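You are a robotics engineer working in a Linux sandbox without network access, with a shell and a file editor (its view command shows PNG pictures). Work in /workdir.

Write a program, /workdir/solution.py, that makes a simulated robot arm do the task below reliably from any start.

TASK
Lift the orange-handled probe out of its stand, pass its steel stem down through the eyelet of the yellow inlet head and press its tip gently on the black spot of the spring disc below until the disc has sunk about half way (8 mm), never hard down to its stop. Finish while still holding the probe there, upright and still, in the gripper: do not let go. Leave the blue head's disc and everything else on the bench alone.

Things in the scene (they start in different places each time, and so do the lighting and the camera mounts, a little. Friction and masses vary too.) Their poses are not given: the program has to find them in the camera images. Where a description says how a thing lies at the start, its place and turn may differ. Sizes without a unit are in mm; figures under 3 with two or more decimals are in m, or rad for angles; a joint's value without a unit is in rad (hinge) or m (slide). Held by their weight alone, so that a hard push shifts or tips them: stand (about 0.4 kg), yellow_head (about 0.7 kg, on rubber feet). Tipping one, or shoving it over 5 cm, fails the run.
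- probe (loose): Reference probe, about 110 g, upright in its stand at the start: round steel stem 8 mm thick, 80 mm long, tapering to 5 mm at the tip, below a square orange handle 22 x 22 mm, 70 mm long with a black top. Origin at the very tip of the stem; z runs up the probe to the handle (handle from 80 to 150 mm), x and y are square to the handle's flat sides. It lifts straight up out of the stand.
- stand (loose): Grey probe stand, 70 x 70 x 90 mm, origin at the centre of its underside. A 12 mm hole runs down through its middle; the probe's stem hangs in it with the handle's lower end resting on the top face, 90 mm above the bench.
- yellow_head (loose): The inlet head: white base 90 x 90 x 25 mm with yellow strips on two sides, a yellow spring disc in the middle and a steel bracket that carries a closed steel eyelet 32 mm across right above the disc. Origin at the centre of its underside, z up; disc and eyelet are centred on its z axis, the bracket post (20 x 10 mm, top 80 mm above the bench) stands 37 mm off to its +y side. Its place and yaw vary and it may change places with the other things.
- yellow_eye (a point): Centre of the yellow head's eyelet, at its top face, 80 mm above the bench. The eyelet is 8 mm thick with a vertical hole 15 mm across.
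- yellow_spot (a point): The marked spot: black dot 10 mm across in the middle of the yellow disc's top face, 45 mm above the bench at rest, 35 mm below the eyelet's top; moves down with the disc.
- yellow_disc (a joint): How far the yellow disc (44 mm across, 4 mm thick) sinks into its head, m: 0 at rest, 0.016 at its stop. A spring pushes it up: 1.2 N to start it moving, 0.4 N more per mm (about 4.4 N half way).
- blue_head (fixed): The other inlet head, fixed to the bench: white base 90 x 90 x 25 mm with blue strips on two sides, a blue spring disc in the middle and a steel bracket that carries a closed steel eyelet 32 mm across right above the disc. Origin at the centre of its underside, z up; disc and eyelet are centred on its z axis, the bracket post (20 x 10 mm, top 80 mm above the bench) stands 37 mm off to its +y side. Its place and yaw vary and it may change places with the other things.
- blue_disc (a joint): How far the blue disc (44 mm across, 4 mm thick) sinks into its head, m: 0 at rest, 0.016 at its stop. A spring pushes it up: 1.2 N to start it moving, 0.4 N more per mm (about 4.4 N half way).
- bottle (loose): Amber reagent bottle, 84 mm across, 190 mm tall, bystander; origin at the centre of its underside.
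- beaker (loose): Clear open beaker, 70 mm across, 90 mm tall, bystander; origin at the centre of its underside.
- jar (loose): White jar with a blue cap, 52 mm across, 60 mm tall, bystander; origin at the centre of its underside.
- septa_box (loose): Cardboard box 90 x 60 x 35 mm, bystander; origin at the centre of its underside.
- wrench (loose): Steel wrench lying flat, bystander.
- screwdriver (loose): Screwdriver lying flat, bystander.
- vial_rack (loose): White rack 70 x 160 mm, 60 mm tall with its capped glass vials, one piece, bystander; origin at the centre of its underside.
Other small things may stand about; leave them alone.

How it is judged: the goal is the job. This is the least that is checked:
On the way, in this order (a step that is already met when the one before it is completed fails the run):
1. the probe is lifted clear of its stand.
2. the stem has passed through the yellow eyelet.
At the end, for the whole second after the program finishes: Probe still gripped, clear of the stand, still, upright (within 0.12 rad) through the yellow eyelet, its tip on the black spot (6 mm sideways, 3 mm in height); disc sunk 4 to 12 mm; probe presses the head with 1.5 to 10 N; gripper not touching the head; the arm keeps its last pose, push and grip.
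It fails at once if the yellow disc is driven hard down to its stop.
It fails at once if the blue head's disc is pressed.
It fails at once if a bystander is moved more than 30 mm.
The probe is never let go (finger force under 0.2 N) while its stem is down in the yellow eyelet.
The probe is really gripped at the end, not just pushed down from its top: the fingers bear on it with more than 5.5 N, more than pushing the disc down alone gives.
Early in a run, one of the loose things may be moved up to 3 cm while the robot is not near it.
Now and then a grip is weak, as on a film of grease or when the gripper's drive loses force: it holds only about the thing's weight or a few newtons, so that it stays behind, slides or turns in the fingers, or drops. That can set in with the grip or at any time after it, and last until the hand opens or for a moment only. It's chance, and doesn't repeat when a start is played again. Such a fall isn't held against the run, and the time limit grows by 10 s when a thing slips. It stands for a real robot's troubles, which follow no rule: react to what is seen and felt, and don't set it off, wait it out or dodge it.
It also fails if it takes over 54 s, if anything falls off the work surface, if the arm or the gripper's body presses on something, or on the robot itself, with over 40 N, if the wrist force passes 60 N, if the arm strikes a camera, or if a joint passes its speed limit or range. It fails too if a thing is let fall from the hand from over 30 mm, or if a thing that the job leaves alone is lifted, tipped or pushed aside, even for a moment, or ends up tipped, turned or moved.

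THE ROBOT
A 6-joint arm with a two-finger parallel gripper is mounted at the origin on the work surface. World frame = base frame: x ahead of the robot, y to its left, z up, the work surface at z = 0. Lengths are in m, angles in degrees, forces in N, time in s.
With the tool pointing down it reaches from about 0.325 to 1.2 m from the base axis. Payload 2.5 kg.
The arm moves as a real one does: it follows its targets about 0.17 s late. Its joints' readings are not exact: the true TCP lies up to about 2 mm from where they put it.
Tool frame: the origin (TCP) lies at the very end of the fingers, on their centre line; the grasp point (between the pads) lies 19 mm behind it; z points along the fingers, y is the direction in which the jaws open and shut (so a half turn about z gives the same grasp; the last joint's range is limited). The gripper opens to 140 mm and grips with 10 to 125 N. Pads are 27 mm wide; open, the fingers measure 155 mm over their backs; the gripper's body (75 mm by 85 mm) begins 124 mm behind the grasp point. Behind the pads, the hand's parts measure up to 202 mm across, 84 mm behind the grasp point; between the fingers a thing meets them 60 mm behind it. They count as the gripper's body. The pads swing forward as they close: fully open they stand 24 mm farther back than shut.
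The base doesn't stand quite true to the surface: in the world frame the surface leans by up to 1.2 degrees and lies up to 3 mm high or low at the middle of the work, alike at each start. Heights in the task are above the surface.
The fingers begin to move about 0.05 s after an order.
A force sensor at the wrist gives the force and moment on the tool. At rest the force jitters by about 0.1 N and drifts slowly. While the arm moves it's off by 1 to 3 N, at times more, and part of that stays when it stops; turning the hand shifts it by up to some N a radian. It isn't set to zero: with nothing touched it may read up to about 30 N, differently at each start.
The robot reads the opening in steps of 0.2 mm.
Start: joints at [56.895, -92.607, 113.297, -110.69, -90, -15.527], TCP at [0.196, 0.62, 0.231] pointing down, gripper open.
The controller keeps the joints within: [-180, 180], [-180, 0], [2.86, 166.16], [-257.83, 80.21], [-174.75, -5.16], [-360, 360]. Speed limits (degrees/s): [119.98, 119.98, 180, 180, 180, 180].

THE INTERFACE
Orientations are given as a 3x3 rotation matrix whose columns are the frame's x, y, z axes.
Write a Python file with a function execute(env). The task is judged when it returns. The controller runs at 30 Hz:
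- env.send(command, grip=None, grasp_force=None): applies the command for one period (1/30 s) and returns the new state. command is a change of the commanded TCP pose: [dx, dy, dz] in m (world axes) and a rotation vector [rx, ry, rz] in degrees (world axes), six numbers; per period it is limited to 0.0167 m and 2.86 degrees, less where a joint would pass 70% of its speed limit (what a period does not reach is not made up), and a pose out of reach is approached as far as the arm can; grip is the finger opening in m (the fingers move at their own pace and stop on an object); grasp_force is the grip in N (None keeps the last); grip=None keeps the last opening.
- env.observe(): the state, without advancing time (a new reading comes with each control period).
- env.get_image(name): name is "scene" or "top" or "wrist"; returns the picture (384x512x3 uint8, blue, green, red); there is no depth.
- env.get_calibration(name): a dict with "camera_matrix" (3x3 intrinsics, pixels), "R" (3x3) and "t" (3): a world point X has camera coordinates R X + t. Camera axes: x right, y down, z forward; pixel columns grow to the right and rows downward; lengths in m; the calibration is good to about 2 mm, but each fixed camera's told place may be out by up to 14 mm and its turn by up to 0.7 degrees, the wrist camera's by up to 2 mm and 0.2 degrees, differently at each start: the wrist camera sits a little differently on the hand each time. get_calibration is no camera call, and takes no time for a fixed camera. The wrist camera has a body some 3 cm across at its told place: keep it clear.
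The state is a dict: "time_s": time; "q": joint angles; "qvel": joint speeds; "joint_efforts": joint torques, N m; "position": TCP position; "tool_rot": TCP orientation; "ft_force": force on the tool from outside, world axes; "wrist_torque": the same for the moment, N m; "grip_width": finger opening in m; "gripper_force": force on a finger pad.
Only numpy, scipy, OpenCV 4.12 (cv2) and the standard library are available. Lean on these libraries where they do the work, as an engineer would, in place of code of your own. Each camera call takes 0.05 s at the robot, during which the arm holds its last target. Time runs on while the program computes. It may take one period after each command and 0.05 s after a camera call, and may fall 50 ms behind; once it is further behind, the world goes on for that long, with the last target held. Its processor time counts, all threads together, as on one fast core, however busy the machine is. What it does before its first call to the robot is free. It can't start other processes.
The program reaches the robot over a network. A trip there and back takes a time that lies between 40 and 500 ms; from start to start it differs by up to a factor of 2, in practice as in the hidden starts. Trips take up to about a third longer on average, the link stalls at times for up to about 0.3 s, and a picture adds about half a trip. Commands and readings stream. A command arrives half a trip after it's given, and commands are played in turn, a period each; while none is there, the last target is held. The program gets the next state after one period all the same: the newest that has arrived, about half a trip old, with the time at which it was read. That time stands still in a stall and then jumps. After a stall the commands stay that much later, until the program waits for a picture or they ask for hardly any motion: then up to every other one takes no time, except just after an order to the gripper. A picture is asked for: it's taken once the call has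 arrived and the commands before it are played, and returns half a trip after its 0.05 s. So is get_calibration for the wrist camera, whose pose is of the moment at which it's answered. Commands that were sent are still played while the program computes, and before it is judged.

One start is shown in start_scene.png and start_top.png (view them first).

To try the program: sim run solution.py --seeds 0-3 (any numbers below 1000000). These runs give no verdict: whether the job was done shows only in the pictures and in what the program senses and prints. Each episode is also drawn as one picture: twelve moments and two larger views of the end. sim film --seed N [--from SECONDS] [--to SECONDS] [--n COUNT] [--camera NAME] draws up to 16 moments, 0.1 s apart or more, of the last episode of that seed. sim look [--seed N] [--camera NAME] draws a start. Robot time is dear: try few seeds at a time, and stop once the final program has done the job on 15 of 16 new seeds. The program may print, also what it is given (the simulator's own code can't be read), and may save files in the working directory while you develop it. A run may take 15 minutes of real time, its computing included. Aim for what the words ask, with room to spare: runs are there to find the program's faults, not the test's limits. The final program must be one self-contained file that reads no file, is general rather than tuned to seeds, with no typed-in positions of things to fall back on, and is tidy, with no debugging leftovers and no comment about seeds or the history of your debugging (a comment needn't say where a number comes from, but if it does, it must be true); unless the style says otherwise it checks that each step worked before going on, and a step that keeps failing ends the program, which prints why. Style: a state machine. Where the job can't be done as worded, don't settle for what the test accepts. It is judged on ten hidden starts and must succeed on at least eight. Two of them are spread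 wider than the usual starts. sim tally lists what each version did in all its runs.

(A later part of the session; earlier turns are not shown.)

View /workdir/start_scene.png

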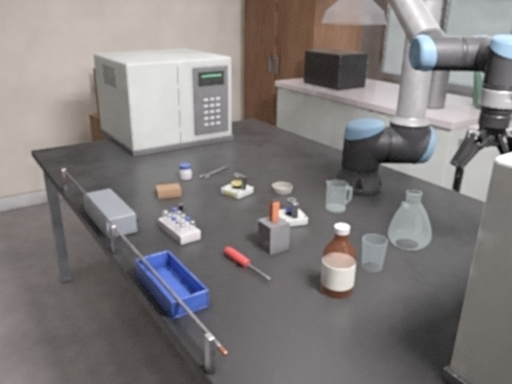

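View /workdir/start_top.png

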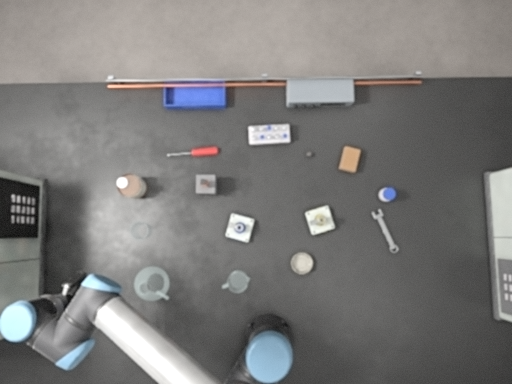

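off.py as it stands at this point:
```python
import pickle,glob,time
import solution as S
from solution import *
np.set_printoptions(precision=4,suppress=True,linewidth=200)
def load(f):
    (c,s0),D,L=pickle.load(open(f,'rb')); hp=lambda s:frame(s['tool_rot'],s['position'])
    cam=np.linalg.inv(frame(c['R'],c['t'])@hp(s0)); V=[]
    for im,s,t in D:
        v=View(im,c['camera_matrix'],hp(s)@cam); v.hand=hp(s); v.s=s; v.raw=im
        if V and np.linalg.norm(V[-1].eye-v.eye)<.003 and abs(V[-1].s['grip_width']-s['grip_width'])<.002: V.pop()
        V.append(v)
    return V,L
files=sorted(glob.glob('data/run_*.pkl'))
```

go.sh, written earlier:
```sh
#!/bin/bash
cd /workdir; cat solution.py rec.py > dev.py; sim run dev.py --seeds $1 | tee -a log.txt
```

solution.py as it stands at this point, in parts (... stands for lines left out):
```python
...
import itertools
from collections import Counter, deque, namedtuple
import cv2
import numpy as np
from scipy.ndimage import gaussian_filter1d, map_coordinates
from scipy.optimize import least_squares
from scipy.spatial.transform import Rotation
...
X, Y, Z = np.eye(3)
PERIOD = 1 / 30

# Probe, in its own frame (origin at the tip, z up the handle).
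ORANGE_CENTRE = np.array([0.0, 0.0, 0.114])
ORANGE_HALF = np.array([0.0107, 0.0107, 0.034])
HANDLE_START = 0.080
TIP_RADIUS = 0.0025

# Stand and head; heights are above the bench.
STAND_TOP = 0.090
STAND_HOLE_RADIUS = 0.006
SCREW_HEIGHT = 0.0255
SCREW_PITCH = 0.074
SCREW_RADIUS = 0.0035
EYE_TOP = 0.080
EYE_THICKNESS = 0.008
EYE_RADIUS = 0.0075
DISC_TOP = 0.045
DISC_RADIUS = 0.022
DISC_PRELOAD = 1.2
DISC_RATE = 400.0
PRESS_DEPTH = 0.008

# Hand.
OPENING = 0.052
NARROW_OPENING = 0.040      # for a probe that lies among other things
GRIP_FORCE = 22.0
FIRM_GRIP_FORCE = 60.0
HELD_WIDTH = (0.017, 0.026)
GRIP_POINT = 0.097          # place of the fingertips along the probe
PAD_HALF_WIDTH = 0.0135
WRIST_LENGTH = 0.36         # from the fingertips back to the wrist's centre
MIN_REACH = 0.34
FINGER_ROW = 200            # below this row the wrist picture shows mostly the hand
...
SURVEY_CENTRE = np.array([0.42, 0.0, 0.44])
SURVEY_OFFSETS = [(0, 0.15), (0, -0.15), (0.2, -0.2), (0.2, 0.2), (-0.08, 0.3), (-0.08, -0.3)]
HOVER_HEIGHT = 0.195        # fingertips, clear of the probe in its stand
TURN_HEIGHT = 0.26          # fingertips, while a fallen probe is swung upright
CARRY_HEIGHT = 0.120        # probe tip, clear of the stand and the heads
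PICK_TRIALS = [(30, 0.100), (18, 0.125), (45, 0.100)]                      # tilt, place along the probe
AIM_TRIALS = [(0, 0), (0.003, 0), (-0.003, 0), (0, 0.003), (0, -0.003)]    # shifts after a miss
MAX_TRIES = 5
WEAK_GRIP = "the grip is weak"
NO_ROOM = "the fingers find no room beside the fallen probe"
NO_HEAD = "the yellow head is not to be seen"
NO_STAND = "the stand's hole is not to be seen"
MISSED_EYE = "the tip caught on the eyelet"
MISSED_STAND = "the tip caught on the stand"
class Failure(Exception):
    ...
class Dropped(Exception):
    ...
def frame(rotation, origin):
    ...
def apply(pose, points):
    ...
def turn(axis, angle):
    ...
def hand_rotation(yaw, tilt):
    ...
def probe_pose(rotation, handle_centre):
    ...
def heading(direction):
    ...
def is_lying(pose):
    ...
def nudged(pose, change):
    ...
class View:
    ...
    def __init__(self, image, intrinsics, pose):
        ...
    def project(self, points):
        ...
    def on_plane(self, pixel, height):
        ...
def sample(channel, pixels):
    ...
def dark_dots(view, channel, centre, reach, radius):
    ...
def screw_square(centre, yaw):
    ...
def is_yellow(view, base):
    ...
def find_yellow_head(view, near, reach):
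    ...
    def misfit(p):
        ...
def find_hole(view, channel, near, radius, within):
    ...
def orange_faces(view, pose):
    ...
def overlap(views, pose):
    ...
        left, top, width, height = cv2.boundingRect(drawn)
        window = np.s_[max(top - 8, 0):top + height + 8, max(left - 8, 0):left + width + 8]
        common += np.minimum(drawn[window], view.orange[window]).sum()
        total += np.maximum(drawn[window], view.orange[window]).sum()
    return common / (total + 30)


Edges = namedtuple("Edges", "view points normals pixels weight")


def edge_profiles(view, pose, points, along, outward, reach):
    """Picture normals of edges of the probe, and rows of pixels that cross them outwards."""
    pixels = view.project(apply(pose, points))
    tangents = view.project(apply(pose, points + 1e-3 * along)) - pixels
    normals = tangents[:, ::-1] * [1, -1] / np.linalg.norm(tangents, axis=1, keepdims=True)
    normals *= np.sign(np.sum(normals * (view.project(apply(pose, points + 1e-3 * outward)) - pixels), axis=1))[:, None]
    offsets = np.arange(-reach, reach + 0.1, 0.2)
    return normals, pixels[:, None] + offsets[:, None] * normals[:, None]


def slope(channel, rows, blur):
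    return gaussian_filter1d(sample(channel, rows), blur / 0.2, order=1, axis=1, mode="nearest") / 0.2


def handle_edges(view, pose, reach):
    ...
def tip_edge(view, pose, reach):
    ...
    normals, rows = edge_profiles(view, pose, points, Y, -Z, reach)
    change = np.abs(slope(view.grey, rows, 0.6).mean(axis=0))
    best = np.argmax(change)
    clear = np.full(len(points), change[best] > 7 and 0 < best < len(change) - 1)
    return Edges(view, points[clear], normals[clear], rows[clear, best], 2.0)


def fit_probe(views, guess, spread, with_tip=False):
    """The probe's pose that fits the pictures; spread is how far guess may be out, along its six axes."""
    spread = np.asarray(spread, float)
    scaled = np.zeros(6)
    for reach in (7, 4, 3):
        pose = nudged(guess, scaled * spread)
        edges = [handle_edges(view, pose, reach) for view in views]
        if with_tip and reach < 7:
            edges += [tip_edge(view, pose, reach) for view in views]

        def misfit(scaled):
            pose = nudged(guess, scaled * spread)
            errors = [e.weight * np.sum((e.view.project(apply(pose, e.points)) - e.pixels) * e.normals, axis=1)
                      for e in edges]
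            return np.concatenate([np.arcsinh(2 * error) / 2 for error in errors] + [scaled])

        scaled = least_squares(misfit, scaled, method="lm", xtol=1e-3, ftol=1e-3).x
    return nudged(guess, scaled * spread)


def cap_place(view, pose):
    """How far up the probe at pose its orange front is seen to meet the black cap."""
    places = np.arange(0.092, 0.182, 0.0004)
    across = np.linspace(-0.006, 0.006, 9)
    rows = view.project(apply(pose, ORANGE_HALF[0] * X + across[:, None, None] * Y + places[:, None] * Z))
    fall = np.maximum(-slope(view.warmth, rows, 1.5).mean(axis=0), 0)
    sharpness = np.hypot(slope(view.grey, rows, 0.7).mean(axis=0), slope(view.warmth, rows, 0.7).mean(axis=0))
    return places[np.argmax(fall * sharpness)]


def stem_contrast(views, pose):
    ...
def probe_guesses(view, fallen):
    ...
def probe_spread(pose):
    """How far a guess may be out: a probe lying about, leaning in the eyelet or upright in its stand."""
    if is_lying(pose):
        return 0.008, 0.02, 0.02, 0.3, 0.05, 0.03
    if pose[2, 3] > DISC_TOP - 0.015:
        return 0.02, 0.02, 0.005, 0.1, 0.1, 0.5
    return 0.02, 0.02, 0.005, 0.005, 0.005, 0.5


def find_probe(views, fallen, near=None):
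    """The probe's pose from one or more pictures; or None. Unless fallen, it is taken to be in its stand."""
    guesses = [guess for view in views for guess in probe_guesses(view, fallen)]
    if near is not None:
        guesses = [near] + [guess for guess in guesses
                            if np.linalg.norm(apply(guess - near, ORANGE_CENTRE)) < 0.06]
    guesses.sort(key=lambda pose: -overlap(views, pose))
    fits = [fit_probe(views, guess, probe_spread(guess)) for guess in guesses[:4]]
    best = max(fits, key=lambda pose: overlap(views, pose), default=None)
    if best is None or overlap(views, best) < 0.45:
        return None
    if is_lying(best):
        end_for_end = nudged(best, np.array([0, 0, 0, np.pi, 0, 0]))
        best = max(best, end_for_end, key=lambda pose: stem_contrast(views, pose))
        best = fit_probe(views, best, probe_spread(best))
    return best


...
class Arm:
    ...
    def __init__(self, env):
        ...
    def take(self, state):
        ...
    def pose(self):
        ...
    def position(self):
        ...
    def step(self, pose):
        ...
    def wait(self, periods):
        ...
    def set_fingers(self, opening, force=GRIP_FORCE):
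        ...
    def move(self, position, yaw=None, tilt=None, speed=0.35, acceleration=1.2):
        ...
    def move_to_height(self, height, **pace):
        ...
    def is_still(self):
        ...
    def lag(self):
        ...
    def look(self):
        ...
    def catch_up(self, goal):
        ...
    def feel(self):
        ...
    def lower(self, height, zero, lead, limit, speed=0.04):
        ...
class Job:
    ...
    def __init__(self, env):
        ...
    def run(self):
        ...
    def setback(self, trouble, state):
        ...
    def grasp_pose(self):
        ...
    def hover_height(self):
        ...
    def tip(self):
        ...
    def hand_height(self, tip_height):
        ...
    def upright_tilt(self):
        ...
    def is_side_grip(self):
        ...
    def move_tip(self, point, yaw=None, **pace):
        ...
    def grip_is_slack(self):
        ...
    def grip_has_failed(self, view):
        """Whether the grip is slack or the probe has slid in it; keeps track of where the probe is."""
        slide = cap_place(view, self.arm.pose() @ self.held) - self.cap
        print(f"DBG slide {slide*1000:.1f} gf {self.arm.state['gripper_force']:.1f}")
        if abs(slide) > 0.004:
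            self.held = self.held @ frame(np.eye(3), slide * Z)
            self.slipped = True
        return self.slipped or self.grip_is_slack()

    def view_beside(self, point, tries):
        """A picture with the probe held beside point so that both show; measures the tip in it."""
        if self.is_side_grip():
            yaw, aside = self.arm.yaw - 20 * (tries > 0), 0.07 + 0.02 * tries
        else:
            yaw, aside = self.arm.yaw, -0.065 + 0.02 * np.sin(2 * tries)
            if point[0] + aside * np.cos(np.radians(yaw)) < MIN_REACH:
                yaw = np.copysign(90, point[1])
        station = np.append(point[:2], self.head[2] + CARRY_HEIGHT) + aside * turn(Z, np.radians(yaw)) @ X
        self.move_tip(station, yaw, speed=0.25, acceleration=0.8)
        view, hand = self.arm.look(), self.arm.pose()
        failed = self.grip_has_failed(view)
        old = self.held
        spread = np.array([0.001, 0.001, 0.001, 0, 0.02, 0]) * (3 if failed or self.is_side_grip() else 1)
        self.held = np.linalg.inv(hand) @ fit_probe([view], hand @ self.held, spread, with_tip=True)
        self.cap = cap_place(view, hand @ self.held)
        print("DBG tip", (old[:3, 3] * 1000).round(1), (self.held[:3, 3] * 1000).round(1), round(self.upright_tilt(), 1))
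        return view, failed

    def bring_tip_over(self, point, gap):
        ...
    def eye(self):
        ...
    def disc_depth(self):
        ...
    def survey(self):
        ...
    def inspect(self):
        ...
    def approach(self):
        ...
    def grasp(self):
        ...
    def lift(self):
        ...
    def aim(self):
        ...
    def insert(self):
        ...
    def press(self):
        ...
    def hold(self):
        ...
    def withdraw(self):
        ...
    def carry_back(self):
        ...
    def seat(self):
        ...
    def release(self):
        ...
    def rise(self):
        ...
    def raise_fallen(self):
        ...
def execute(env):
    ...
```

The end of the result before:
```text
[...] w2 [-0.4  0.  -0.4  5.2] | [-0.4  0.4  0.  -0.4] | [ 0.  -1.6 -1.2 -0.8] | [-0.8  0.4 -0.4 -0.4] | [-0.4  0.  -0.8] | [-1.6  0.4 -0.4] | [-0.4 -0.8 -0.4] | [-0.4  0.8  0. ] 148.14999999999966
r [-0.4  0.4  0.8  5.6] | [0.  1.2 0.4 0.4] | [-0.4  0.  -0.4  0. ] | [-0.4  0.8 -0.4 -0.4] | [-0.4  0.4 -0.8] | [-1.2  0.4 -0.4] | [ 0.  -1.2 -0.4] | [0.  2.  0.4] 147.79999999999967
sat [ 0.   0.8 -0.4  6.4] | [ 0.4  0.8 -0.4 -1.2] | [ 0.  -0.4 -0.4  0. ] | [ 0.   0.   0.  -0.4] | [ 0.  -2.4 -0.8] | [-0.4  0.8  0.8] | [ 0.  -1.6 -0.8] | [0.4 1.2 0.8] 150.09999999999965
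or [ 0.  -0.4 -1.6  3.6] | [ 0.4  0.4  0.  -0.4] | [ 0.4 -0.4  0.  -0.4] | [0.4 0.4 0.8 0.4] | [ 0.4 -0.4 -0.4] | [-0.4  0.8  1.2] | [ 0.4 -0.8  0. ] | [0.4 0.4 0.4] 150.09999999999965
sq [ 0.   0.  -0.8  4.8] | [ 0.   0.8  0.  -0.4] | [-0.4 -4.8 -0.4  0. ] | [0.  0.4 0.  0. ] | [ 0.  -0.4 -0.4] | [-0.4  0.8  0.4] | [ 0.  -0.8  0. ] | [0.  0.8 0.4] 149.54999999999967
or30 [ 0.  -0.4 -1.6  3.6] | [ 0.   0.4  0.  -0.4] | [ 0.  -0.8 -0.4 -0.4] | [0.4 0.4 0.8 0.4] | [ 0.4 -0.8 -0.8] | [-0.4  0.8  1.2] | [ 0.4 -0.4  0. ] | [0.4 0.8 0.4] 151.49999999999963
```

```bash
cd /workdir; python3 - <<'E'
s=open('solution.py').read()
i=s.index("    fall = np.maximum(-slope(view.warmth, rows, 1.5)"); j=s.index("\n\n",i)
s=s[:i]+"    return places[np.argmin(slope(view.warmth, rows, 1.0).mean(axis=0))]"+s[j:]
s=s.replace("if abs(slide) > 0.004:","if abs(slide) > 0.003:")
open('solution.py','w').write(s)
E
./go.sh 10-17
```

```text
seed 10: ran (22.38 s, 0.05 s of it while the program computed)
  peaks (forces smoothed over 0.04 s; joint_speed as a share of its limit): {'wrist_N': 5.95, 'joint_speed': 0.42}
  printed:
      0.0 s  survey
    DBG [ 0.5989 -0.0409  0.0012] [0.3986 0.2461 0.0053] [-0.  0.  1.]
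      4.1 s  inspect
    DBG [0.3985 0.2456 0.005 ] [-0.  0.  1.] 37.4 0.65835047
    DBG [0.3991 0.2449 0.0073] [-0.  0.  1.] 36.2 0.7077337
      7.7 s  approach
      8.7 s  grasp
    DBG held [-0.2  0.1 97.3] [-0.  -0.3 97.5] 0.1 0.73805636 0.1484 22.5
      9.7 s  lift
    DBG slide 0.0 gf 22.0
     11.5 s  aim
    DBG slide -0.4 gf 22.0
    DBG tip [-0.  -0.3 97.5] [ 0.8 -0.1 97.8] -0.2
    DBG head [ 6.048e-01 -6.280e-02  6.000e-04] [-1.8  0.8  0. ]
    DBG slide 0.0 gf 22.0
     15.8 s  insert
    DBG free [-0.07  0.09  0.03]
     18.5 s  press
    DBG geo -7.0 [ 0.01 -0.01  0.05] 22.0
    DBG geo 1.0 [-0.43  0.01  2.8 ] 22.4
    DBG geo 5.0 [-0.7   0.16  4.32] 22.6
     20.4 s  hold
    DBG geo 5.0 [-0.79  0.11  4.44] 22.6
    Done: holding the disc 8.1 mm down.
    DBG file data/run_1799218768289.pkl pics 9 pic wait 0.14
seed 11: ran (24.87 s, 0.11 s of it while the program computed)
  peaks (forces smoothed over 0.04 s; joint_speed as a share of its limit): {'wrist_N': 4.38, 'joint_speed': 0.43}
  printed:
      0.0 s  survey
    DBG [ 0.438   0.1627 -0.0029] [ 0.5825 -0.2766  0.0108] [-0.  0.  1.]
      4.2 s  inspect
    DBG [ 0.5804 -0.2768  0.0075] [-0.  0.  1.] -19.3 0.7719214
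    DBG [ 0.5799 -0.2758  0.0116] [-0.  0.  1.] -22.0 0.71545166
      7.2 s  approach
      8.2 s  grasp
    DBG held [ 0.1 -0.  97.2] [-0.4  1.5 97. ] -0.9 0.0 0.1488 23.4
      9.2 s  lift
    DBG slide 0.4 gf 22.8
     10.7 s  aim
    DBG slide 0.4 gf 22.8
    DBG tip [-0.4  1.5 97. ] [ 0.1  1.4 96.9] -1.2
    DBG head [ 0.428   0.1894 -0.0042] [-0.1  1.6  0. ]
    DBG slide -1.6 gf 22.8
     15.9 s  insert
    DBG free [-0.   -0.01 -0.21]
     18.4 s  press
    DBG geo -7.0 [-0.02 -0.03  0.11] 22.8
    DBG geo 1.0 [-0.09  0.03  0.17] 22.8
    DBG geo 9.0 [-0.14 -0.23  3.43] 23.3
    DBG geo 11.4 [-0.16 -0.16  3.73] 24.7
    DBG geo 13.1 [-0.23 -0.15  3.74] 25.8
             the probe gives way in the fingers: gripping harder
    DBG geo 13.1 [-0.27 -0.18  3.81] 36.3
    DBG geo 14.6 [-0.24 -0.4   4.29] 36.4
     22.9 s  hold
    DBG geo 14.6 [-0.26 -0.35  4.38] 36.4
    Done: holding the disc 8.0 mm down.
    DBG file data/run_1799218768096.pkl pics 8 pic wait 0.12
seed 12: ran (21.51 s, 0.11 s of it while the program computed)
  peaks (forces smoothed over 0.04 s; joint_speed as a share of its limit): {'wrist_N': 5.1, 'joint_speed': 0.43}
  printed:
      0.0 s  survey
    DBG [0.577  0.0358 0.0015] [0.6396 0.2489 0.0076] [-0. -0.  1.]
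      4.5 s  inspect
    DBG [0.6381 0.2471 0.0084] [-0.  0.  1.] -24.9 0.71765345
    DBG [0.638  0.2463 0.0097] [-0.  0.  1.] -29.2 0.7160344
      7.8 s  approach
      8.9 s  grasp
    DBG held [ 0.1  0.2 97.3] [ 1.4 -0.4 97.1] -0.6 0.72342926 0.1488 22.5
      9.9 s  lift
    DBG slide -0.4 gf 22.1
     11.5 s  aim
    DBG slide 0.0 gf 22.2
    DBG tip [ 1.4 -0.4 97.1] [ 2.7  0.  97. ] -1.2
    DBG head [0.563  0.0431 0.001 ] [-0.7  1.2  0. ]
    DBG slide 0.0 gf 22.2
     14.9 s  insert
    DBG free [-0.16  0.06 -0.15]
     17.5 s  press
    DBG geo -7.0 [ 0.06 -0.05  0.04] 22.2
    DBG geo 1.0 [-0.34 -0.27  2.01] 22.3
    DBG geo 7.0 [-0.69 -0.12  4.37] 22.5
     19.5 s  hold
    DBG geo 7.0 [-0.77 -0.15  4.41] 22.5
    Done: holding the disc 8.0 mm down.
    DBG file data/run_1799218768192.pkl pics 9 pic wait 0.14
seed 13: ran (22.28 s, 0.12 s of it while the program computed)
  peaks (forces smoothed over 0.04 s; joint_speed as a share of its limit): {'wrist_N': 5.28, 'joint_speed': 0.46}
  printed:
      0.0 s  survey
    DBG [ 0.576  -0.0682  0.0024] [0.486  0.3183 0.0031] [0. 0. 1.]
      4.1 s  inspect
    DBG [0.4851 0.3154 0.009 ] [-0.  0.  1.] -23.6 0.71461236
    DBG [0.4849 0.3158 0.0085] [-0.  0.  1.] -15.0 0.69992924
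      7.5 s  approach
      8.7 s  grasp
    DBG held [-0.1  0.4 97.3] [ 1.2  0.9 97.3] -0.4 0.73913974 0.1488 24.1
      9.7 s  lift
    DBG slide 0.0 gf 23.3
     11.2 s  aim
    DBG slide 0.0 gf 23.3
    DBG tip [ 1.2  0.9 97.3] [ 2.5  1.3 97.3] -0.9
    DBG head [ 0.5678 -0.0961  0.0032] [-0.6  1.1  0. ]
    DBG slide -0.4 gf 23.3
     15.7 s  insert
    DBG free [-0.01 -0.03  0.09]
     18.4 s  press
    DBG geo -7.0 [-0.02  0.05  0.03] 23.3
    DBG geo 1.0 [-0.36  0.22  2.43] 23.5
    DBG geo 5.9 [-0.82  0.15  4.3 ] 23.8
     20.3 s  hold
    DBG geo 5.9 [-0.78  0.21  4.35] 23.8
    Done: holding the disc 7.9 mm down.
    DBG file data/run_1799218768037.pkl pics 8 pic wait 0.13
seed 14: ran (22.06 s, 0.12 s of it while the program computed)
  peaks (forces smoothed over 0.04 s; joint_speed as a share of its limit): {'wrist_N': 7.61, 'joint_speed': 0.42}
  printed:
      0.0 s  survey
    DBG [ 0.5659  0.3426 -0.0028] [ 0.4378 -0.0604  0.0083] [-0.  0.  1.]
      4.1 s  inspect
    DBG [ 0.4387 -0.0594  0.009 ] [-0.  0.  1.] 39.2 0.70053303
    DBG [ 0.4382 -0.06    0.0114] [-0.  0.  1.] 35.0 0.74733794
      7.0 s  approach
      8.0 s  grasp
    DBG held [ 0.1 -0.  97.3] [-0.6  0.9 97.4] -0.1 0.0 0.1484 23.7
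      9.0 s  lift
    DBG slide -0.4 gf 22.8
     10.6 s  aim
    DBG slide -0.8 gf 22.8
    DBG tip [-0.6  0.9 97.4] [ 0.4  1.  97.7] -0.6
    DBG head [ 0.587   0.3367 -0.0036] [-0.3  1.3  0. ]
    DBG slide -0.4 gf 22.8
     15.1 s  insert
    DBG free [-0.03  0.18 -0.15]
     17.8 s  press
    DBG geo -7.0 [ 0.   -0.06  0.06] 22.8
    DBG geo 1.0 [-0.25 -0.16  1.48] 22.9
    DBG geo 8.3 [-0.62 -0.58  4.21] 23.2
     19.9 s  hold
    DBG geo 8.3 [-0.71 -0.66  4.31] 23.2
    Done: holding the disc 7.8 mm down.
    DBG file data/run_1799218854564.pkl pics 8 pic wait 0.13
seed 15: ran (24.38 s, 0.11 s of it while the program computed)
  peaks (forces smoothed over 0.04 s; joint_speed as a share of its limit): {'wrist_N': 7.39, 'joint_speed': 0.43}
  printed:
      0.0 s  survey
    DBG [ 0.5815  0.291  -0.0039] [ 0.6089 -0.2185  0.0103] [-0.  0.  1.]
      4.4 s  inspect
    DBG [ 0.6079 -0.2202  0.0086] [0. 0. 1.] -37.6 0.67171293
    DBG [ 0.6078 -0.219   0.0128] [-0.  0.  1.] -43.0 0.6252383
      7.9 s  approach
      9.0 s  grasp
    DBG held [-0.1  0.1 97.4] [ 0.9 -1.4 97.5] -0.6 0.7237487 0.1496 22.8
     10.0 s  lift
    DBG slide -1.2 gf 21.9
     11.6 s  aim
    DBG slide -1.6 gf 21.9
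    DBG tip [ 0.9 -1.4 97.5] [ 2.1 -1.5 97.5] -1.2
    DBG head [ 0.6016  0.305  -0.0026] [0. 1. 0.]
    DBG slide 0.0 gf 21.9
     17.2 s  insert
    DBG free [ 0.01  0.12 -0.03]
     19.7 s  press
    DBG geo -7.0 [ 0.04 -0.04  0.16] 21.9
    DBG geo 1.0 [-0.02 -0.19  0.17] 21.9
    DBG geo 9.0 [-0.48 -0.55  3.46] 22.2
    DBG geo 11.4 [-0.58 -0.71  4.43] 22.3
     22.4 s  hold
    DBG geo 11.4 [-0.66 -0.68  4.5 ] 22.3
    Done: holding the disc 8.2 mm down.
    DBG file data/run_1799218855579.pkl pics 10 pic wait 0.13
seed 16: ran (23.59 s, 0.13 s of it while the program computed)
  peaks (forces smoothed over 0.04 s; joint_speed as a share of its limit): {'wrist_N': 9.55, 'joint_speed': 0.44}
  printed:
      0.0 s  survey
    DBG [ 0.508  -0.0865  0.0019] [0.5708 0.3503 0.0067] [-0.  0.  1.]
      4.1 s  inspect
    DBG [0.5707 0.3511 0.006 ] [0. 0. 1.] -0.3 0.692504
    DBG [0.5705 0.3511 0.0054] [-0.  0.  1.] -2.4 0.6963129
      7.6 s  approach
      8.7 s  grasp
    DBG held [-0.3  0.2 97.5] [ 0.8  0.2 97.7] -0.4 0.67885184 0.1488 23.5
      9.7 s  lift
    DBG slide 0.0 gf 22.7
     11.3 s  aim
    DBG slide 0.0 gf 22.7
    DBG tip [ 0.8  0.2 97.7] [ 2.1  0.3 97.9] -1.0
    DBG head [ 0.5005 -0.1046  0.003 ] [-0.9  1.2  0. ]
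    DBG slide -0.4 gf 22.7
     16.3 s  insert
    DBG free [-0.1  -0.11 -0.  ]
     18.9 s  press
    DBG geo -7.0 [-0.    0.06  0.02] 22.7
    DBG geo 1.0 [ 0.12  0.15 -0.05] 22.7
    DBG geo 9.0 [-0.44  0.17  3.84] 23.1
    DBG geo 10.4 [-0.61  0.11  4.37] 23.1
     21.6 s  hold
    DBG geo 10.4 [-0.55  0.19  4.45] 23.1
    Done: holding the disc 8.1 mm down.
    DBG file data/run_1799218856992.pkl pics 8 pic wait 0.14
seed 17: ran (22.75 s, 0.12 s of it while the program computed)
  peaks (forces smoothed over 0.04 s; joint_speed as a share of its limit): {'wrist_N': 5.1, 'joint_speed': 0.43}
  printed:
      0.0 s  survey
    DBG [6.089e-01 1.849e-01 3.000e-04] [ 0.5496 -0.2447  0.0108] [-0.  0.  1.]
      4.1 s  inspect
    DBG [ 0.5489 -0.2454  0.0076] [-0.  0.  1.] -4.2 0.75270087
    DBG [ 0.5482 -0.2444  0.0121] [-0.  0.  1.] -7.2 0.7175475
      7.1 s  approach
      8.1 s  grasp
    DBG held [ 0.2  0.1 97.2] [-0.5  0.9 96.8] -0.8 0.0 0.1488 23.5
      9.1 s  lift
    DBG slide 0.0 gf 22.9
     10.7 s  aim
    DBG slide 0.4 gf 22.9
    DBG tip [-0.5  0.9 96.8] [ 0.5  0.  96.6] -1.3
    DBG head [ 6.085e-01  1.677e-01 -2.000e-04] [-0.4  1.3  0. ]
    DBG slide -0.4 gf 22.9
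     15.5 s  insert
    DBG free [0.08 0.15 0.11]
     18.0 s  press
    DBG geo -7.0 [-0.07 -0.08  0.01] 22.9
    DBG geo 1.0 [-0.06 -0.06 -0.08] 22.9
    DBG geo 9.0 [-0.64 -0.5   3.1 ] 23.3
    DBG geo 12.2 [-0.71 -0.62  4.62] 23.5
     20.8 s  hold
    DBG geo 12.2 [-0.81 -0.61  4.68] 23.5
    Done: holding the disc 8.7 mm down.
    DBG file data/run_1799218879483.pkl pics 8 pic wait 0.12
seed 10 drawn, picture: /workdir/pics/film_19_10.png
seed 11 drawn, picture: /workdir/pics/film_19_11.png
seed 12 drawn, picture: /workdir/pics/film_19_12.png
seed 13 drawn, picture: /workdir/pics/film_19_13.png
seed 14 drawn, picture: /workdir/pics/film_19_14.png
seed 15 drawn, picture: /workdir/pics/film_19_15.png
seed 16 drawn, picture: /workdir/pics/film_19_16.png
seed 17 drawn, picture: /workdir/pics/film_19_17.png
8 run
```

```bash
cd /workdir; sed -i 's/return 0.02, 0.02, 0.005, 0.005, 0.005, 0.5/return 0.02, 0.02, 0.01, 0.005, 0.005, 0.5/' solution.py
cat > inj_drop.py <<'E'

_step=Arm.step; _aim=Job.aim; F={'n':None,'done':False}
def aim(self):
    if not F['done']:
        F['done']=True; F['n']=0; F['job']=self; F['from']=self.arm.position()
    return _aim(self)
Job.aim=aim
def step(self,pose):
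    if F['n'] is not None:
        j=F['job']; d=np.linalg.norm((self.position()-F['from'])[:2]); D=np.linalg.norm((j.head-F['from'])[:2])
        if F['n']==0 and d>0.3*D: F['n']=1; self.orders={'grip':0.03}
        elif F['n']>0:
            F['n']+=1
            if F['n']==9: self.orders={'grip':0.0}; F['n']=None
    _step(self,pose)
Arm.step=step
E
cat solution.py inj_drop.py rec.py > dev.py; sim run dev.py --seeds 11,13,15 | tee -a log.txt
```

```text
seed 11: ran (45.79 s, 0.24 s of it while the program computed)
  peaks (forces smoothed over 0.04 s; joint_speed as a share of its limit): {'wrist_N': 4.85, 'joint_speed': 0.48}
  printed:
      0.0 s  survey
    DBG [ 0.438   0.1627 -0.0029] [ 0.5825 -0.2766  0.0111] [-0.  0.  1.]
      4.2 s  inspect
    DBG [ 0.5807 -0.2777  0.0051] [-0.  0.  1.] -19.3 0.7563909
    DBG [ 0.5798 -0.2756  0.013 ] [-0.  0.  1.] -22.3 0.7316499
      7.2 s  approach
      8.2 s  grasp
    DBG 0.021984 2.2994567826390266
             the fingers did not take hold of the handle
      9.2 s  release
     10.5 s  inspect
    DBG [ 0.5791 -0.2787  0.0057] [-0.  0.  1.] -23.2 0.76356846
    DBG [ 0.579  -0.2775  0.011 ] [-0.  0.  1.] -24.5 0.7258193
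     13.2 s  approach
     14.3 s  grasp
    DBG held [ 0.4  0.1 97.2] [ 0.4  1.5 96.9] -1.2 0.0 0.1492 23.8
     15.4 s  lift
    DBG slide 0.0 gf 23.2
     17.0 s  aim
             the probe left the fingers
     18.5 s  rise
     19.0 s  survey
    DBG [ 0.438   0.1627 -0.0029] [ 0.5502 -0.1222  0.0098] [ 0.81  0.59 -0.02]
     22.6 s  inspect
    DBG [ 0.5514 -0.1266 -0.0043] [0.8  0.6  0.01] -143.0 0.7505869
    DBG [ 0.5516 -0.1225  0.0176] [0.78 0.63 0.04] -141.2 0.7706476
     27.5 s  approach
     31.6 s  grasp
    DBG held [84.7  0.1 53.2] [83.4  1.5 56.2] -57.6 0.0 0.148 22.2
     32.6 s  raise_fallen
     38.9 s  aim
    DBG slide 0.4 gf 21.8
    DBG tip [83.4  1.5 56.2] [75.2  1.  67.3] -52.8
             the yellow head is not to be seen
     40.2 s  aim
    DBG slide -0.4 gf 21.8
    DBG tip [75.2  1.  67.3] [72.   1.8 71.1] -51.1
             the yellow head is not to be seen
     41.2 s  aim
    DBG slide 0.0 gf 21.8
    DBG tip [72.   1.8 71.1] [71.2  1.4 72.2] -50.7
             the yellow head is not to be seen
     42.3 s  aim
    DBG slide -0.4 gf 21.8
    DBG tip [71.2  1.4 72.2] [70.3  1.7 73.1] -50.2
             the yellow head is not to be seen
     43.4 s  aim
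    DBG slide 0.0 gf 21.8
    DBG tip [70.3  1.7 73.1] [71.9  1.  71.6] -51.3
    Stopped: the yellow head is not to be seen, 5 times.
    DBG file data/run_1799219001659.pkl pics 20 pic wait 0.13
seed 13: stopped at 26.25 s: the force at the wrist passed 60 N (26.25 s, 0.27 s of it while the program computed)
  peaks (forces smoothed over 0.04 s; joint_speed as a share of its limit): {'wrist_N': 61.99, 'joint_speed': 0.47}
  printed:
      0.0 s  survey
    DBG [ 0.576  -0.0682  0.0024] [0.4855 0.3193 0.0011] [0. 0. 1.]
      4.1 s  inspect
    DBG [0.4851 0.3153 0.0094] [0. 0. 1.] -21.7 0.73389167
    DBG [0.4853 0.3154 0.0097] [-0.  0.  1.] -16.2 0.713406
      7.6 s  approach
      8.7 s  grasp
    DBG held [-0.1  0.4 97.3] [ 0.8  1.5 97.3] -0.3 0.7712056 0.1484 23.4
      9.7 s  lift
    DBG slide 0.4 gf 22.7
     11.3 s  aim
             the probe left the fingers
     12.7 s  rise
     13.1 s  survey
    DBG [ 0.576  -0.0682  0.0024] [4.556e-01 1.750e-01 2.000e-04] [ 0.22 -0.97  0.05]
     16.7 s  inspect
    DBG [ 0.4516  0.1782 -0.0078] [ 0.28 -0.96  0.  ] 106.0 0.7113758
    DBG [ 0.456   0.178  -0.0031] [ 0.22 -0.97  0.02] 102.8 0.723709
     21.0 s  approach
     26.1 s  grasp
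    DBG file data/run_1799219001767.pkl pics 11 pic wait 0.13
seed 15: ran (39.0 s, 0.24 s of it while the program computed)
  peaks (forces smoothed over 0.04 s; joint_speed as a share of its limit): {'wrist_N': 4.87, 'joint_speed': 0.59}
  printed:
      0.0 s  survey
    DBG [ 0.5815  0.291  -0.0039] [ 0.6089 -0.2185  0.0106] [-0.  0.  1.]
      4.4 s  inspect
    DBG [ 0.6081 -0.2211  0.0067] [-0.  0.  1.] -40.0 0.6728349
    DBG [ 0.6078 -0.2204  0.0089] [-0.  0.  1.] -43.5 0.6153669
      7.6 s  approach
      8.6 s  grasp
    DBG held [ 0.2 -0.  97.1] [-0.5 -1.7 96.7] -1.0 0.0 0.1496 22.9
      9.7 s  lift
    DBG slide 0.0 gf 22.6
     11.3 s  aim
             the probe left the fingers
     12.9 s  rise
     13.4 s  survey
    DBG [ 0.5815  0.291  -0.0039] [ 0.5873 -0.0621  0.0031] [0.15 0.99 0.03]
     16.7 s  inspect
    DBG [ 0.586  -0.0584 -0.0039] [ 0.15  0.99 -0.01] -98.6 0.6314588
    DBG [ 0.5818 -0.0637  0.0019] [0.17 0.98 0.08] -99.9 0.6484025
     20.8 s  approach
     25.1 s  grasp
    DBG held [82.4  0.1 56.7] [85.4 -1.  54.6] -55.8 0.0 0.1484 24.9
     26.2 s  raise_fallen
     31.7 s  aim
    DBG slide -0.8 gf 24.5
    DBG tip [85.4 -1.  54.6] [86.9 -1.2 53.1] -56.8
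             the yellow head is not to be seen
     32.9 s  aim
    DBG slide 0.4 gf 24.5
    DBG tip [86.9 -1.2 53.1] [86.6 -1.1 53.6] -56.9
             the yellow head is not to be seen
     33.9 s  aim
    DBG slide 0.4 gf 24.5
    DBG tip [86.6 -1.1 53.6] [88.3 -1.1 50.8] -58.0
             the yellow head is not to be seen
     35.3 s  aim
    DBG slide 0.4 gf 24.5
    DBG tip [88.3 -1.1 50.8] [88.6 -1.2 50.3] -58.3
             the yellow head is not to be seen
     36.6 s  aim
    DBG slide 0.0 gf 24.5
    DBG tip [88.6 -1.2 50.3] [88.3 -1.1 51.1] -58.2
    Stopped: the yellow head is not to be seen, 5 times.
    DBG file data/run_1799219001949.pkl pics 18 pic wait 0.13
seed 11 drawn, picture: /workdir/pics/film_22_11.png
seed 13 drawn, picture: /workdir/pics/film_22_13.png
seed 15 drawn, picture: /workdir/pics/film_22_15.png
3 run
```

```bash
cd /workdir; python3 -c "
from off import *
rows=[]
V,L=load('data/run_1799219001659.pkl'); print(len(V)); rows+= [v.raw for v in V[-8:-2]]
V,L=load('data/run_1799219001949.pkl'); rows+= [v.raw for v in V[-8:-4]]
V,L=load('data/run_1799219001767.pkl'); rows+= [v.raw for v in V[-2:]]
cv2.imwrite('m.png',np.vstack([np.hstack(rows[i:i+3]) for i in range(0,12,3)]))
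for s,c,k in L[-45::2]: print('%.2f'%s['time_s'],s['position']*1000,s['ft_force'],s['grip_width'],c[2]*1000)
"
```

View /workdir/m.png

View /workdir/pics/film_22_15.png

```text
19
24.73 [478.2822  80.5736  30.7258] [-1.2337 15.7744  4.6933] 0.040075 0.0
24.79 [478.2333  80.593   27.9504] [-1.4108 16.1967  4.1874] 0.040075 -0.4333363545406116
24.86 [478.1711  80.6382  26.1041] [-1.7242 16.2951  4.7461] 0.040075 -0.802697746063976
24.93 [478.2123  80.613   25.0873] [-1.4214 16.687   5.0209] 0.040075 -0.5823620007135364
25.00 [478.2702  80.5884  23.9231] [-1.4289 16.7131  4.8858] 0.040075 -0.4708038125593901
25.06 [478.2956  80.5625  22.7563] [-1.5415 16.606   4.6746] 0.040075 -0.6426748472525834
25.12 [478.2731  80.5798  21.4601] [-1.3287 16.4365  4.8125] 0.040075 -0.8449871902187246
25.20 [478.2656  80.5868  20.0726] [-1.5712 16.2663  5.0527] 0.040075 -0.6161321443773453
25.25 [478.2823  80.5751  19.1648] [-1.3535 16.2659  4.6485] 0.040075 -0.5936400661760051
25.32 [478.2615  80.5852  17.742 ] [-1.4742 16.5254  4.5237] 0.040075 -0.7901407755302805
25.39 [478.2583  80.6033  16.4939] [-1.6328 16.2186  4.4314] 0.040075 -0.4539892600837724
25.46 [478.2552  80.5962  15.2934] [-1.3072 16.1139  4.6982] 0.040075 -0.6021326392789128
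25.52 [478.2558  80.5813  14.0962] [-1.6603 15.761   4.8202] 0.040075 -0.4350362320540597
25.59 [478.2785  80.5882  12.8678] [-1.5316 16.0313  4.5124] 0.040075 -0.6146484556293006
25.66 [478.2784  80.5769  11.6577] [-1.4821 15.9183  4.5607] 0.040075 -0.6119052444638019
25.73 [478.2556  80.5912  10.4239] [-1.3037 16.2636  4.8366] 0.040075 -0.5910148576968866
25.79 [478.259   80.5829   9.1975] [-1.471  16.3613  5.0006] 0.040075 -0.7576286660487298
25.86 [478.2784  80.57     7.9766] [-1.4832 16.3044  4.911 ] 0.040075 -0.7646794468128583
25.93 [478.2654  80.5828   6.7222] [-1.6598 16.3103  4.7119] 0.040075 -0.5916285017489552
25.99 [478.2499  80.5939   5.4762] [-1.4221 16.5639  4.5793] 0.040075 -0.6028339311784058
26.06 [478.2784  80.5609   4.2629] [-1.821  16.1185  4.5843] 0.040075 -0.6183527155552635
26.12 [478.3063  80.581    3.065 ] [-2.6313 16.076  10.6612] 0.040075 0.0
26.19 [478.6999  80.5551   2.2812] [-14.7928  13.9513  48.5085] 0.040075 0.0
```

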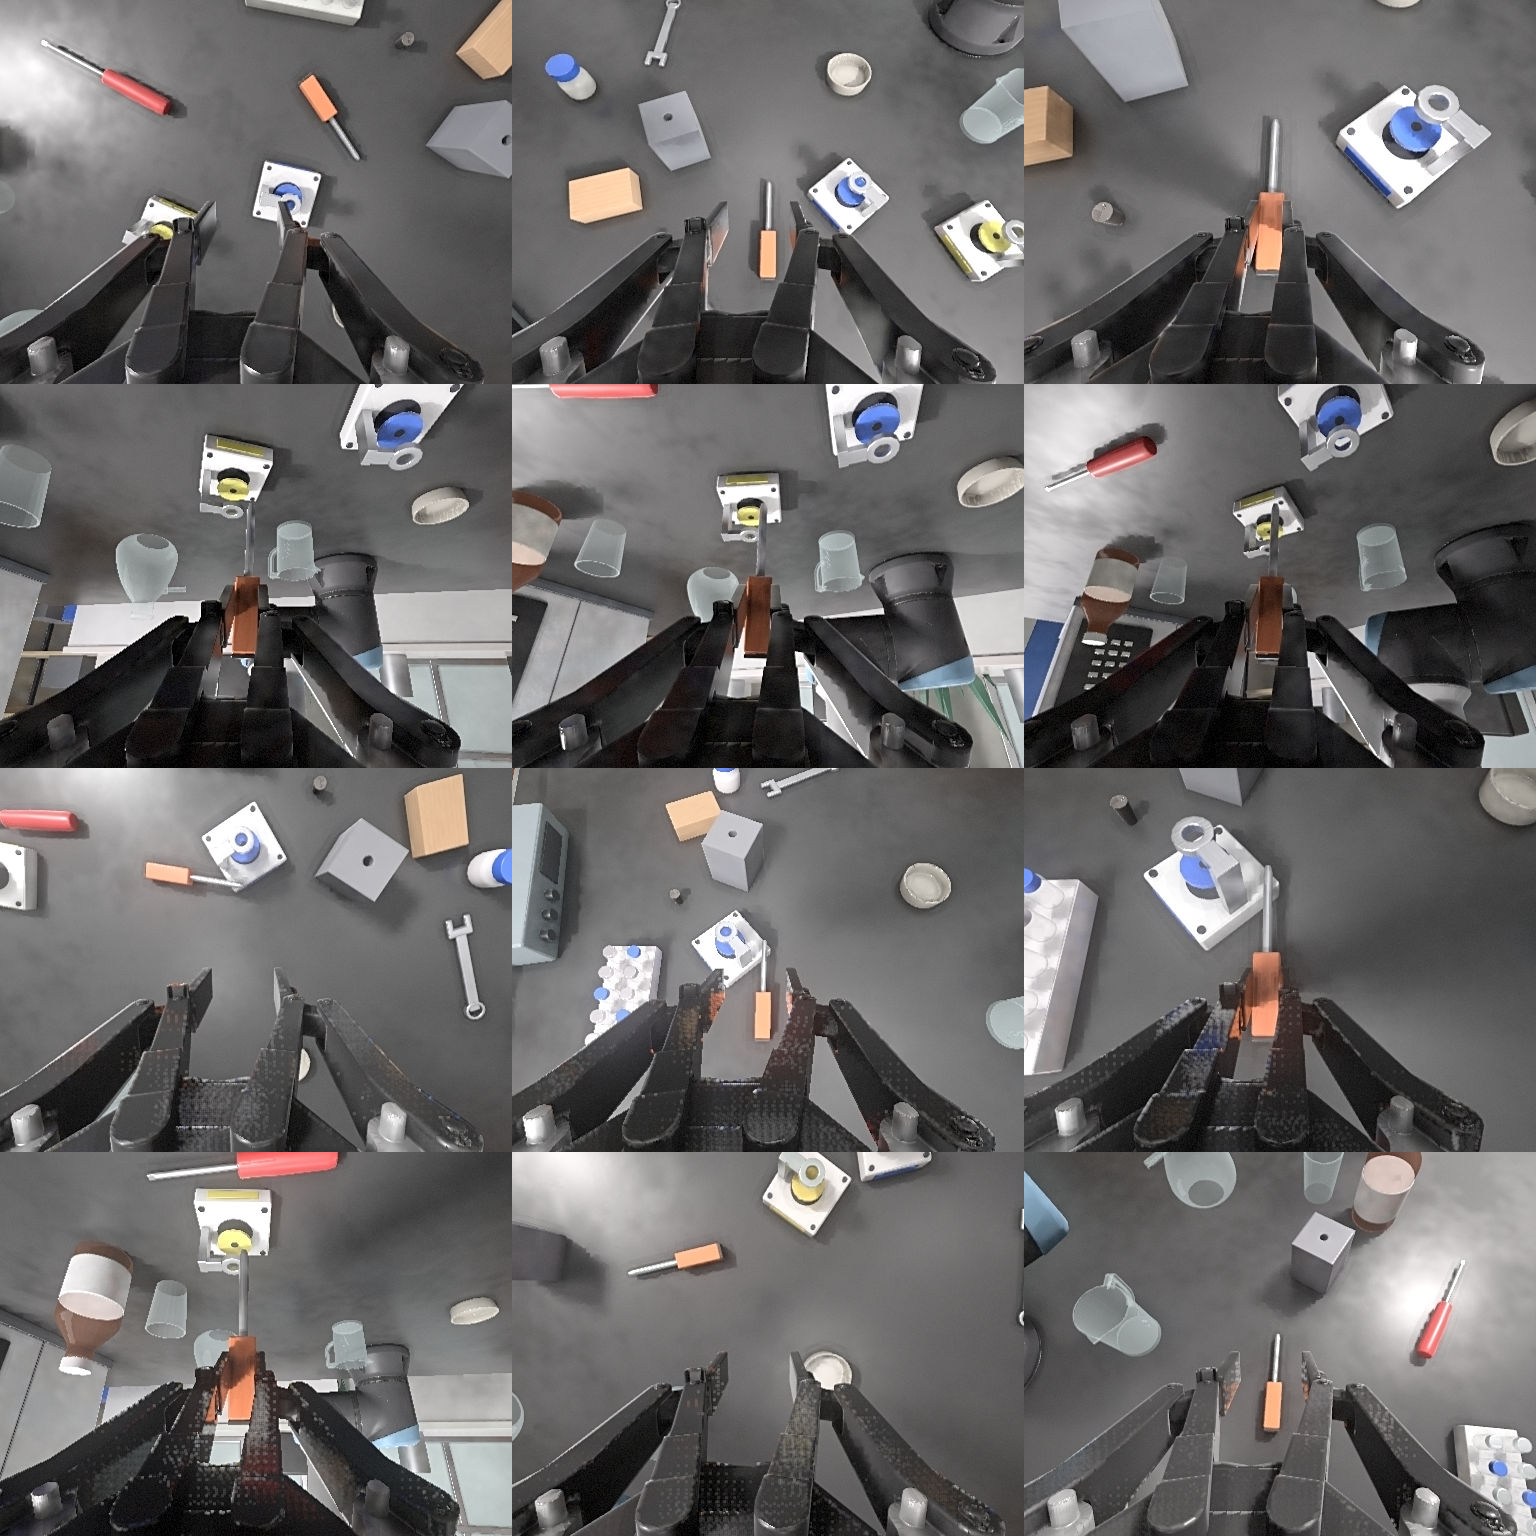

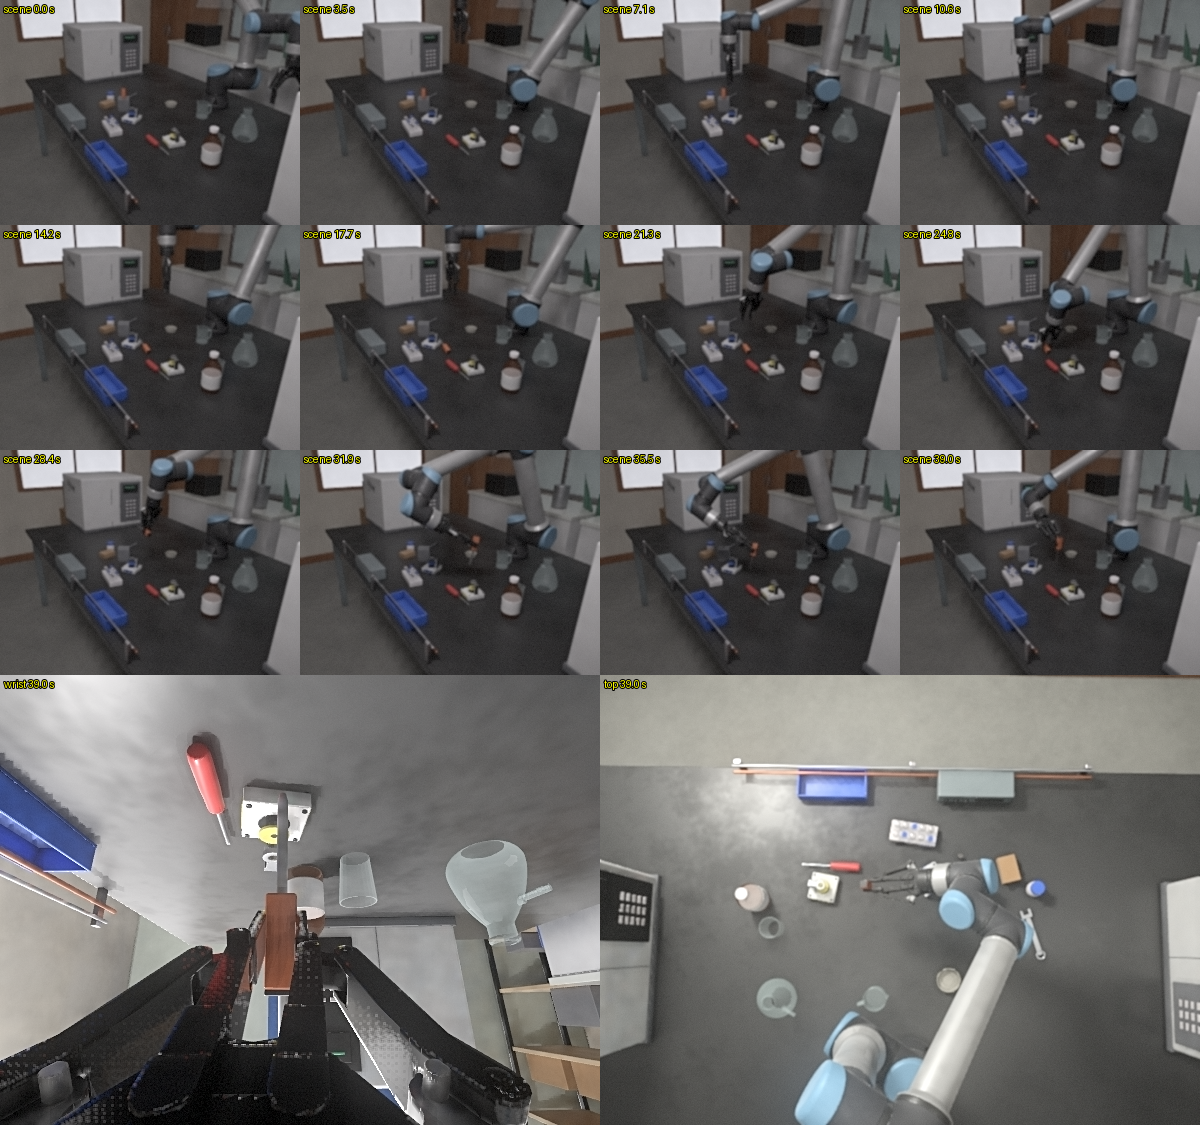

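```bash
cd /workdir; python3 - <<'E'
s=open('solution.py').read()
def rep(a,b):
    global s
    assert s.count(a)==1,a
    s=s.replace(a,b)
def between(a,b,new):
    global s
    i=s.index(a); j=s.index(b,i); s=s[:i]+new+s[j:]
rep("TIP_RADIUS = 0.0025\n","STEM_RADIUS = 0.004\nTIP_RADIUS = 0.0025\n")
rep("DISC_RADIUS = 0.022\n","DISC_RADIUS = 0.022\nSPOT_RADIUS = 0.005\n")
rep("def fit_probe(views, guess, spread, with_tip=False):",'''def stem_line(view, pose, reach):
    """Where the stem's centre line lies in the picture: midway between two edges a stem's width apart."""
    points = np.outer(np.linspace(0.010, 0.022, 4), Z)
    radius = STEM_RADIUS * view.intrinsics[0, 0] / np.linalg.norm(apply(pose, points[0]) - view.eye)
    normals, rows = edge_profiles(view, pose, points, Z, Y, reach + radius)
    change = np.abs(slope(view.grey, rows, 0.6).mean(axis=0))
    half = round(radius / PROFILE_STEP)
    both = np.sqrt(change[:-2 * half] * change[2 * half:])
    clear = np.full(len(points), both.max() > 5)
    return Edges(view, points[clear], normals[clear], rows[clear, np.argmax(both) + half], 1.2)


def fit_probe(views, guess, spread, with_stem=False):''')
rep("""        if with_tip and reach < 7:
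            edges += [tip_edge(view, pose, reach) for view in views]""","""        if with_stem and reach < 7:
            edges += [find(view, pose, reach) for view in views for find in (tip_edge, stem_line)]""")
rep("np.arange(-reach, reach + 0.1, 0.2)","np.arange(-reach, reach + PROFILE_STEP / 2, PROFILE_STEP)")
rep('blur / 0.2, order=1, axis=1, mode="nearest") / 0.2','blur / PROFILE_STEP, order=1, axis=1, mode="nearest") / PROFILE_STEP')
rep('Edges = namedtuple("Edges", "view points normals pixels weight")\n','Edges = namedtuple("Edges", "view points normals pixels weight")\nPROFILE_STEP = 0.2          # pixels\n')
rep("return 0.008, 0.02, 0.02, 0.3, 0.05, 0.03","return 0.006, 0.02, 0.02, 0.3, 0.06, 0.03")
rep("best = fit_probe(views, best, probe_spread(best))","best = fit_probe(views, best, probe_spread(best), with_stem=True)")
s=s.replace("with_tip=True","with_stem=True")
open('solution.py','w').write(s)
E
cat > t9.py <<'E'
from off import *
for f in files[4:8]:
    V,L=load(f); p=find_probe(V[2:4],False); seen=np.linalg.inv(V[4].hand)@p
    sq = probe_pose(np.diag([1,-1,-1.]),apply(seen, ORANGE_CENTRE) * [1, 0, 1])
    held=np.linalg.inv(V[4].hand)@fit_probe([V[4]], V[4].hand@sq, (0.002, 0.003, 0.001, 0.002, 0.015, 0))
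    h2=np.linalg.inv(V[6].hand)@fit_probe([V[6]], V[6].hand@held, (0.001, 0.001, 0.001, 0.01, 0.02, 0),True)
    print(f,held[:3,3]*1000,h2[:3,3]*1000)
print('used y: s5 .9 (off .3), s7 -.6 (off .7), s8 .2 (off -1.4), s6 1.5 (off -.9); true tool y = used+off')
for f in ('data/run_1799219001659.pkl','data/run_1799219001767.pkl','data/run_1799219001949.pkl'):
    V,L=load(f); k=[i for i,v in enumerate(V) if v.hand[2,3]>.43][2]
    for vs in (V[k:k+2],V[k:k+3]):
        p=find_probe(vs,True); c=apply(p,ORANGE_CENTRE); print(p[:3,3],c,p[:3,2],'bench',np.dot([.0132,-.0144,-.0064],[c[0],c[1],1]).round(4))
    h=find_yellow_head(V[k],V[k].on_plane((256,125),0),np.array([.27,.45]))
    if h is None: h=find_yellow_head(V[k+1],V[k+1].on_plane((256,125),0),np.array([.27,.45]))
    print('head',h)
    for v in V[k+5:]:
        print([None if q is None else ((q-h)*1000).round(1) for q in (find_hole(v,ch,h+DISC_TOP*Z,SPOT_RADIUS,.012) for ch in (v.image[...,2].copy(),v.warmth))])
E
python3 t9.py
```

```text
data/run_1799218271672.pkl [ 2.0577  0.9391 99.5817] [ 3.3062  1.6848 99.3689]
data/run_1799218272272.pkl [ 0.8698  0.1793 99.5581] [ 1.856   0.2521 99.5605]
data/run_1799218272321.pkl [ 0.7363  0.1543 98.7718] [ 1.6945  0.2871 98.9503]
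data/run_1799218272527.pkl [  2.656    1.9152 100.3145] [  3.8328   0.5785 100.4855]
used y: s5 .9 (off .3), s7 -.6 (off .7), s8 .2 (off -1.4), s6 1.5 (off -.9); true tool y = used+off
[ 0.5507 -0.1218  0.0091] [ 0.6427 -0.0546  0.0067] [ 0.8076  0.5894 -0.0207] bench 0.0029
[ 0.5499 -0.1224  0.0106] [ 0.6419 -0.0552  0.0076] [ 0.8072  0.5897 -0.026 ] bench 0.0029
head [ 0.4293  0.188  -0.0067]
[array([-1.6,  1.9, 45. ]), array([-1.2,  2. , 45. ])]
[array([-2.9,  3.8, 45. ]), array([-2.5,  3.8, 45. ])]
[None, None]
[None, None]
[array([ 1.9,  7.3, 45. ]), None]
[0.4552 0.1752 0.0025] [0.4804 0.0641 0.0065] [ 0.2207 -0.9747  0.0351] bench -0.001
[0.4551 0.1755 0.0037] [0.4806 0.0644 0.0062] [ 0.224  -0.9743  0.0217] bench -0.001
head [ 0.5697 -0.0944  0.0038]
[ 0.5839 -0.0617  0.0341] [0.6027 0.0489 0.0141] [ 0.1646  0.9707 -0.1754] bench 0.0009
[ 0.5816 -0.0608 -0.0015] [0.6028 0.0509 0.0059] [0.1862 0.9803 0.0652] bench 0.0008
head [ 0.5993  0.3068 -0.0005]
[array([ 7.5, -3.1, 45. ]), array([ 7.2, -3. , 45. ])]
[array([ 7.1, -4.7, 45. ]), array([ 7. , -4.7, 45. ])]
[array([ 6.7, -6.5, 45. ]), None]
[array([ 5.5, -8. , 45. ]), None]
[None, None]
```

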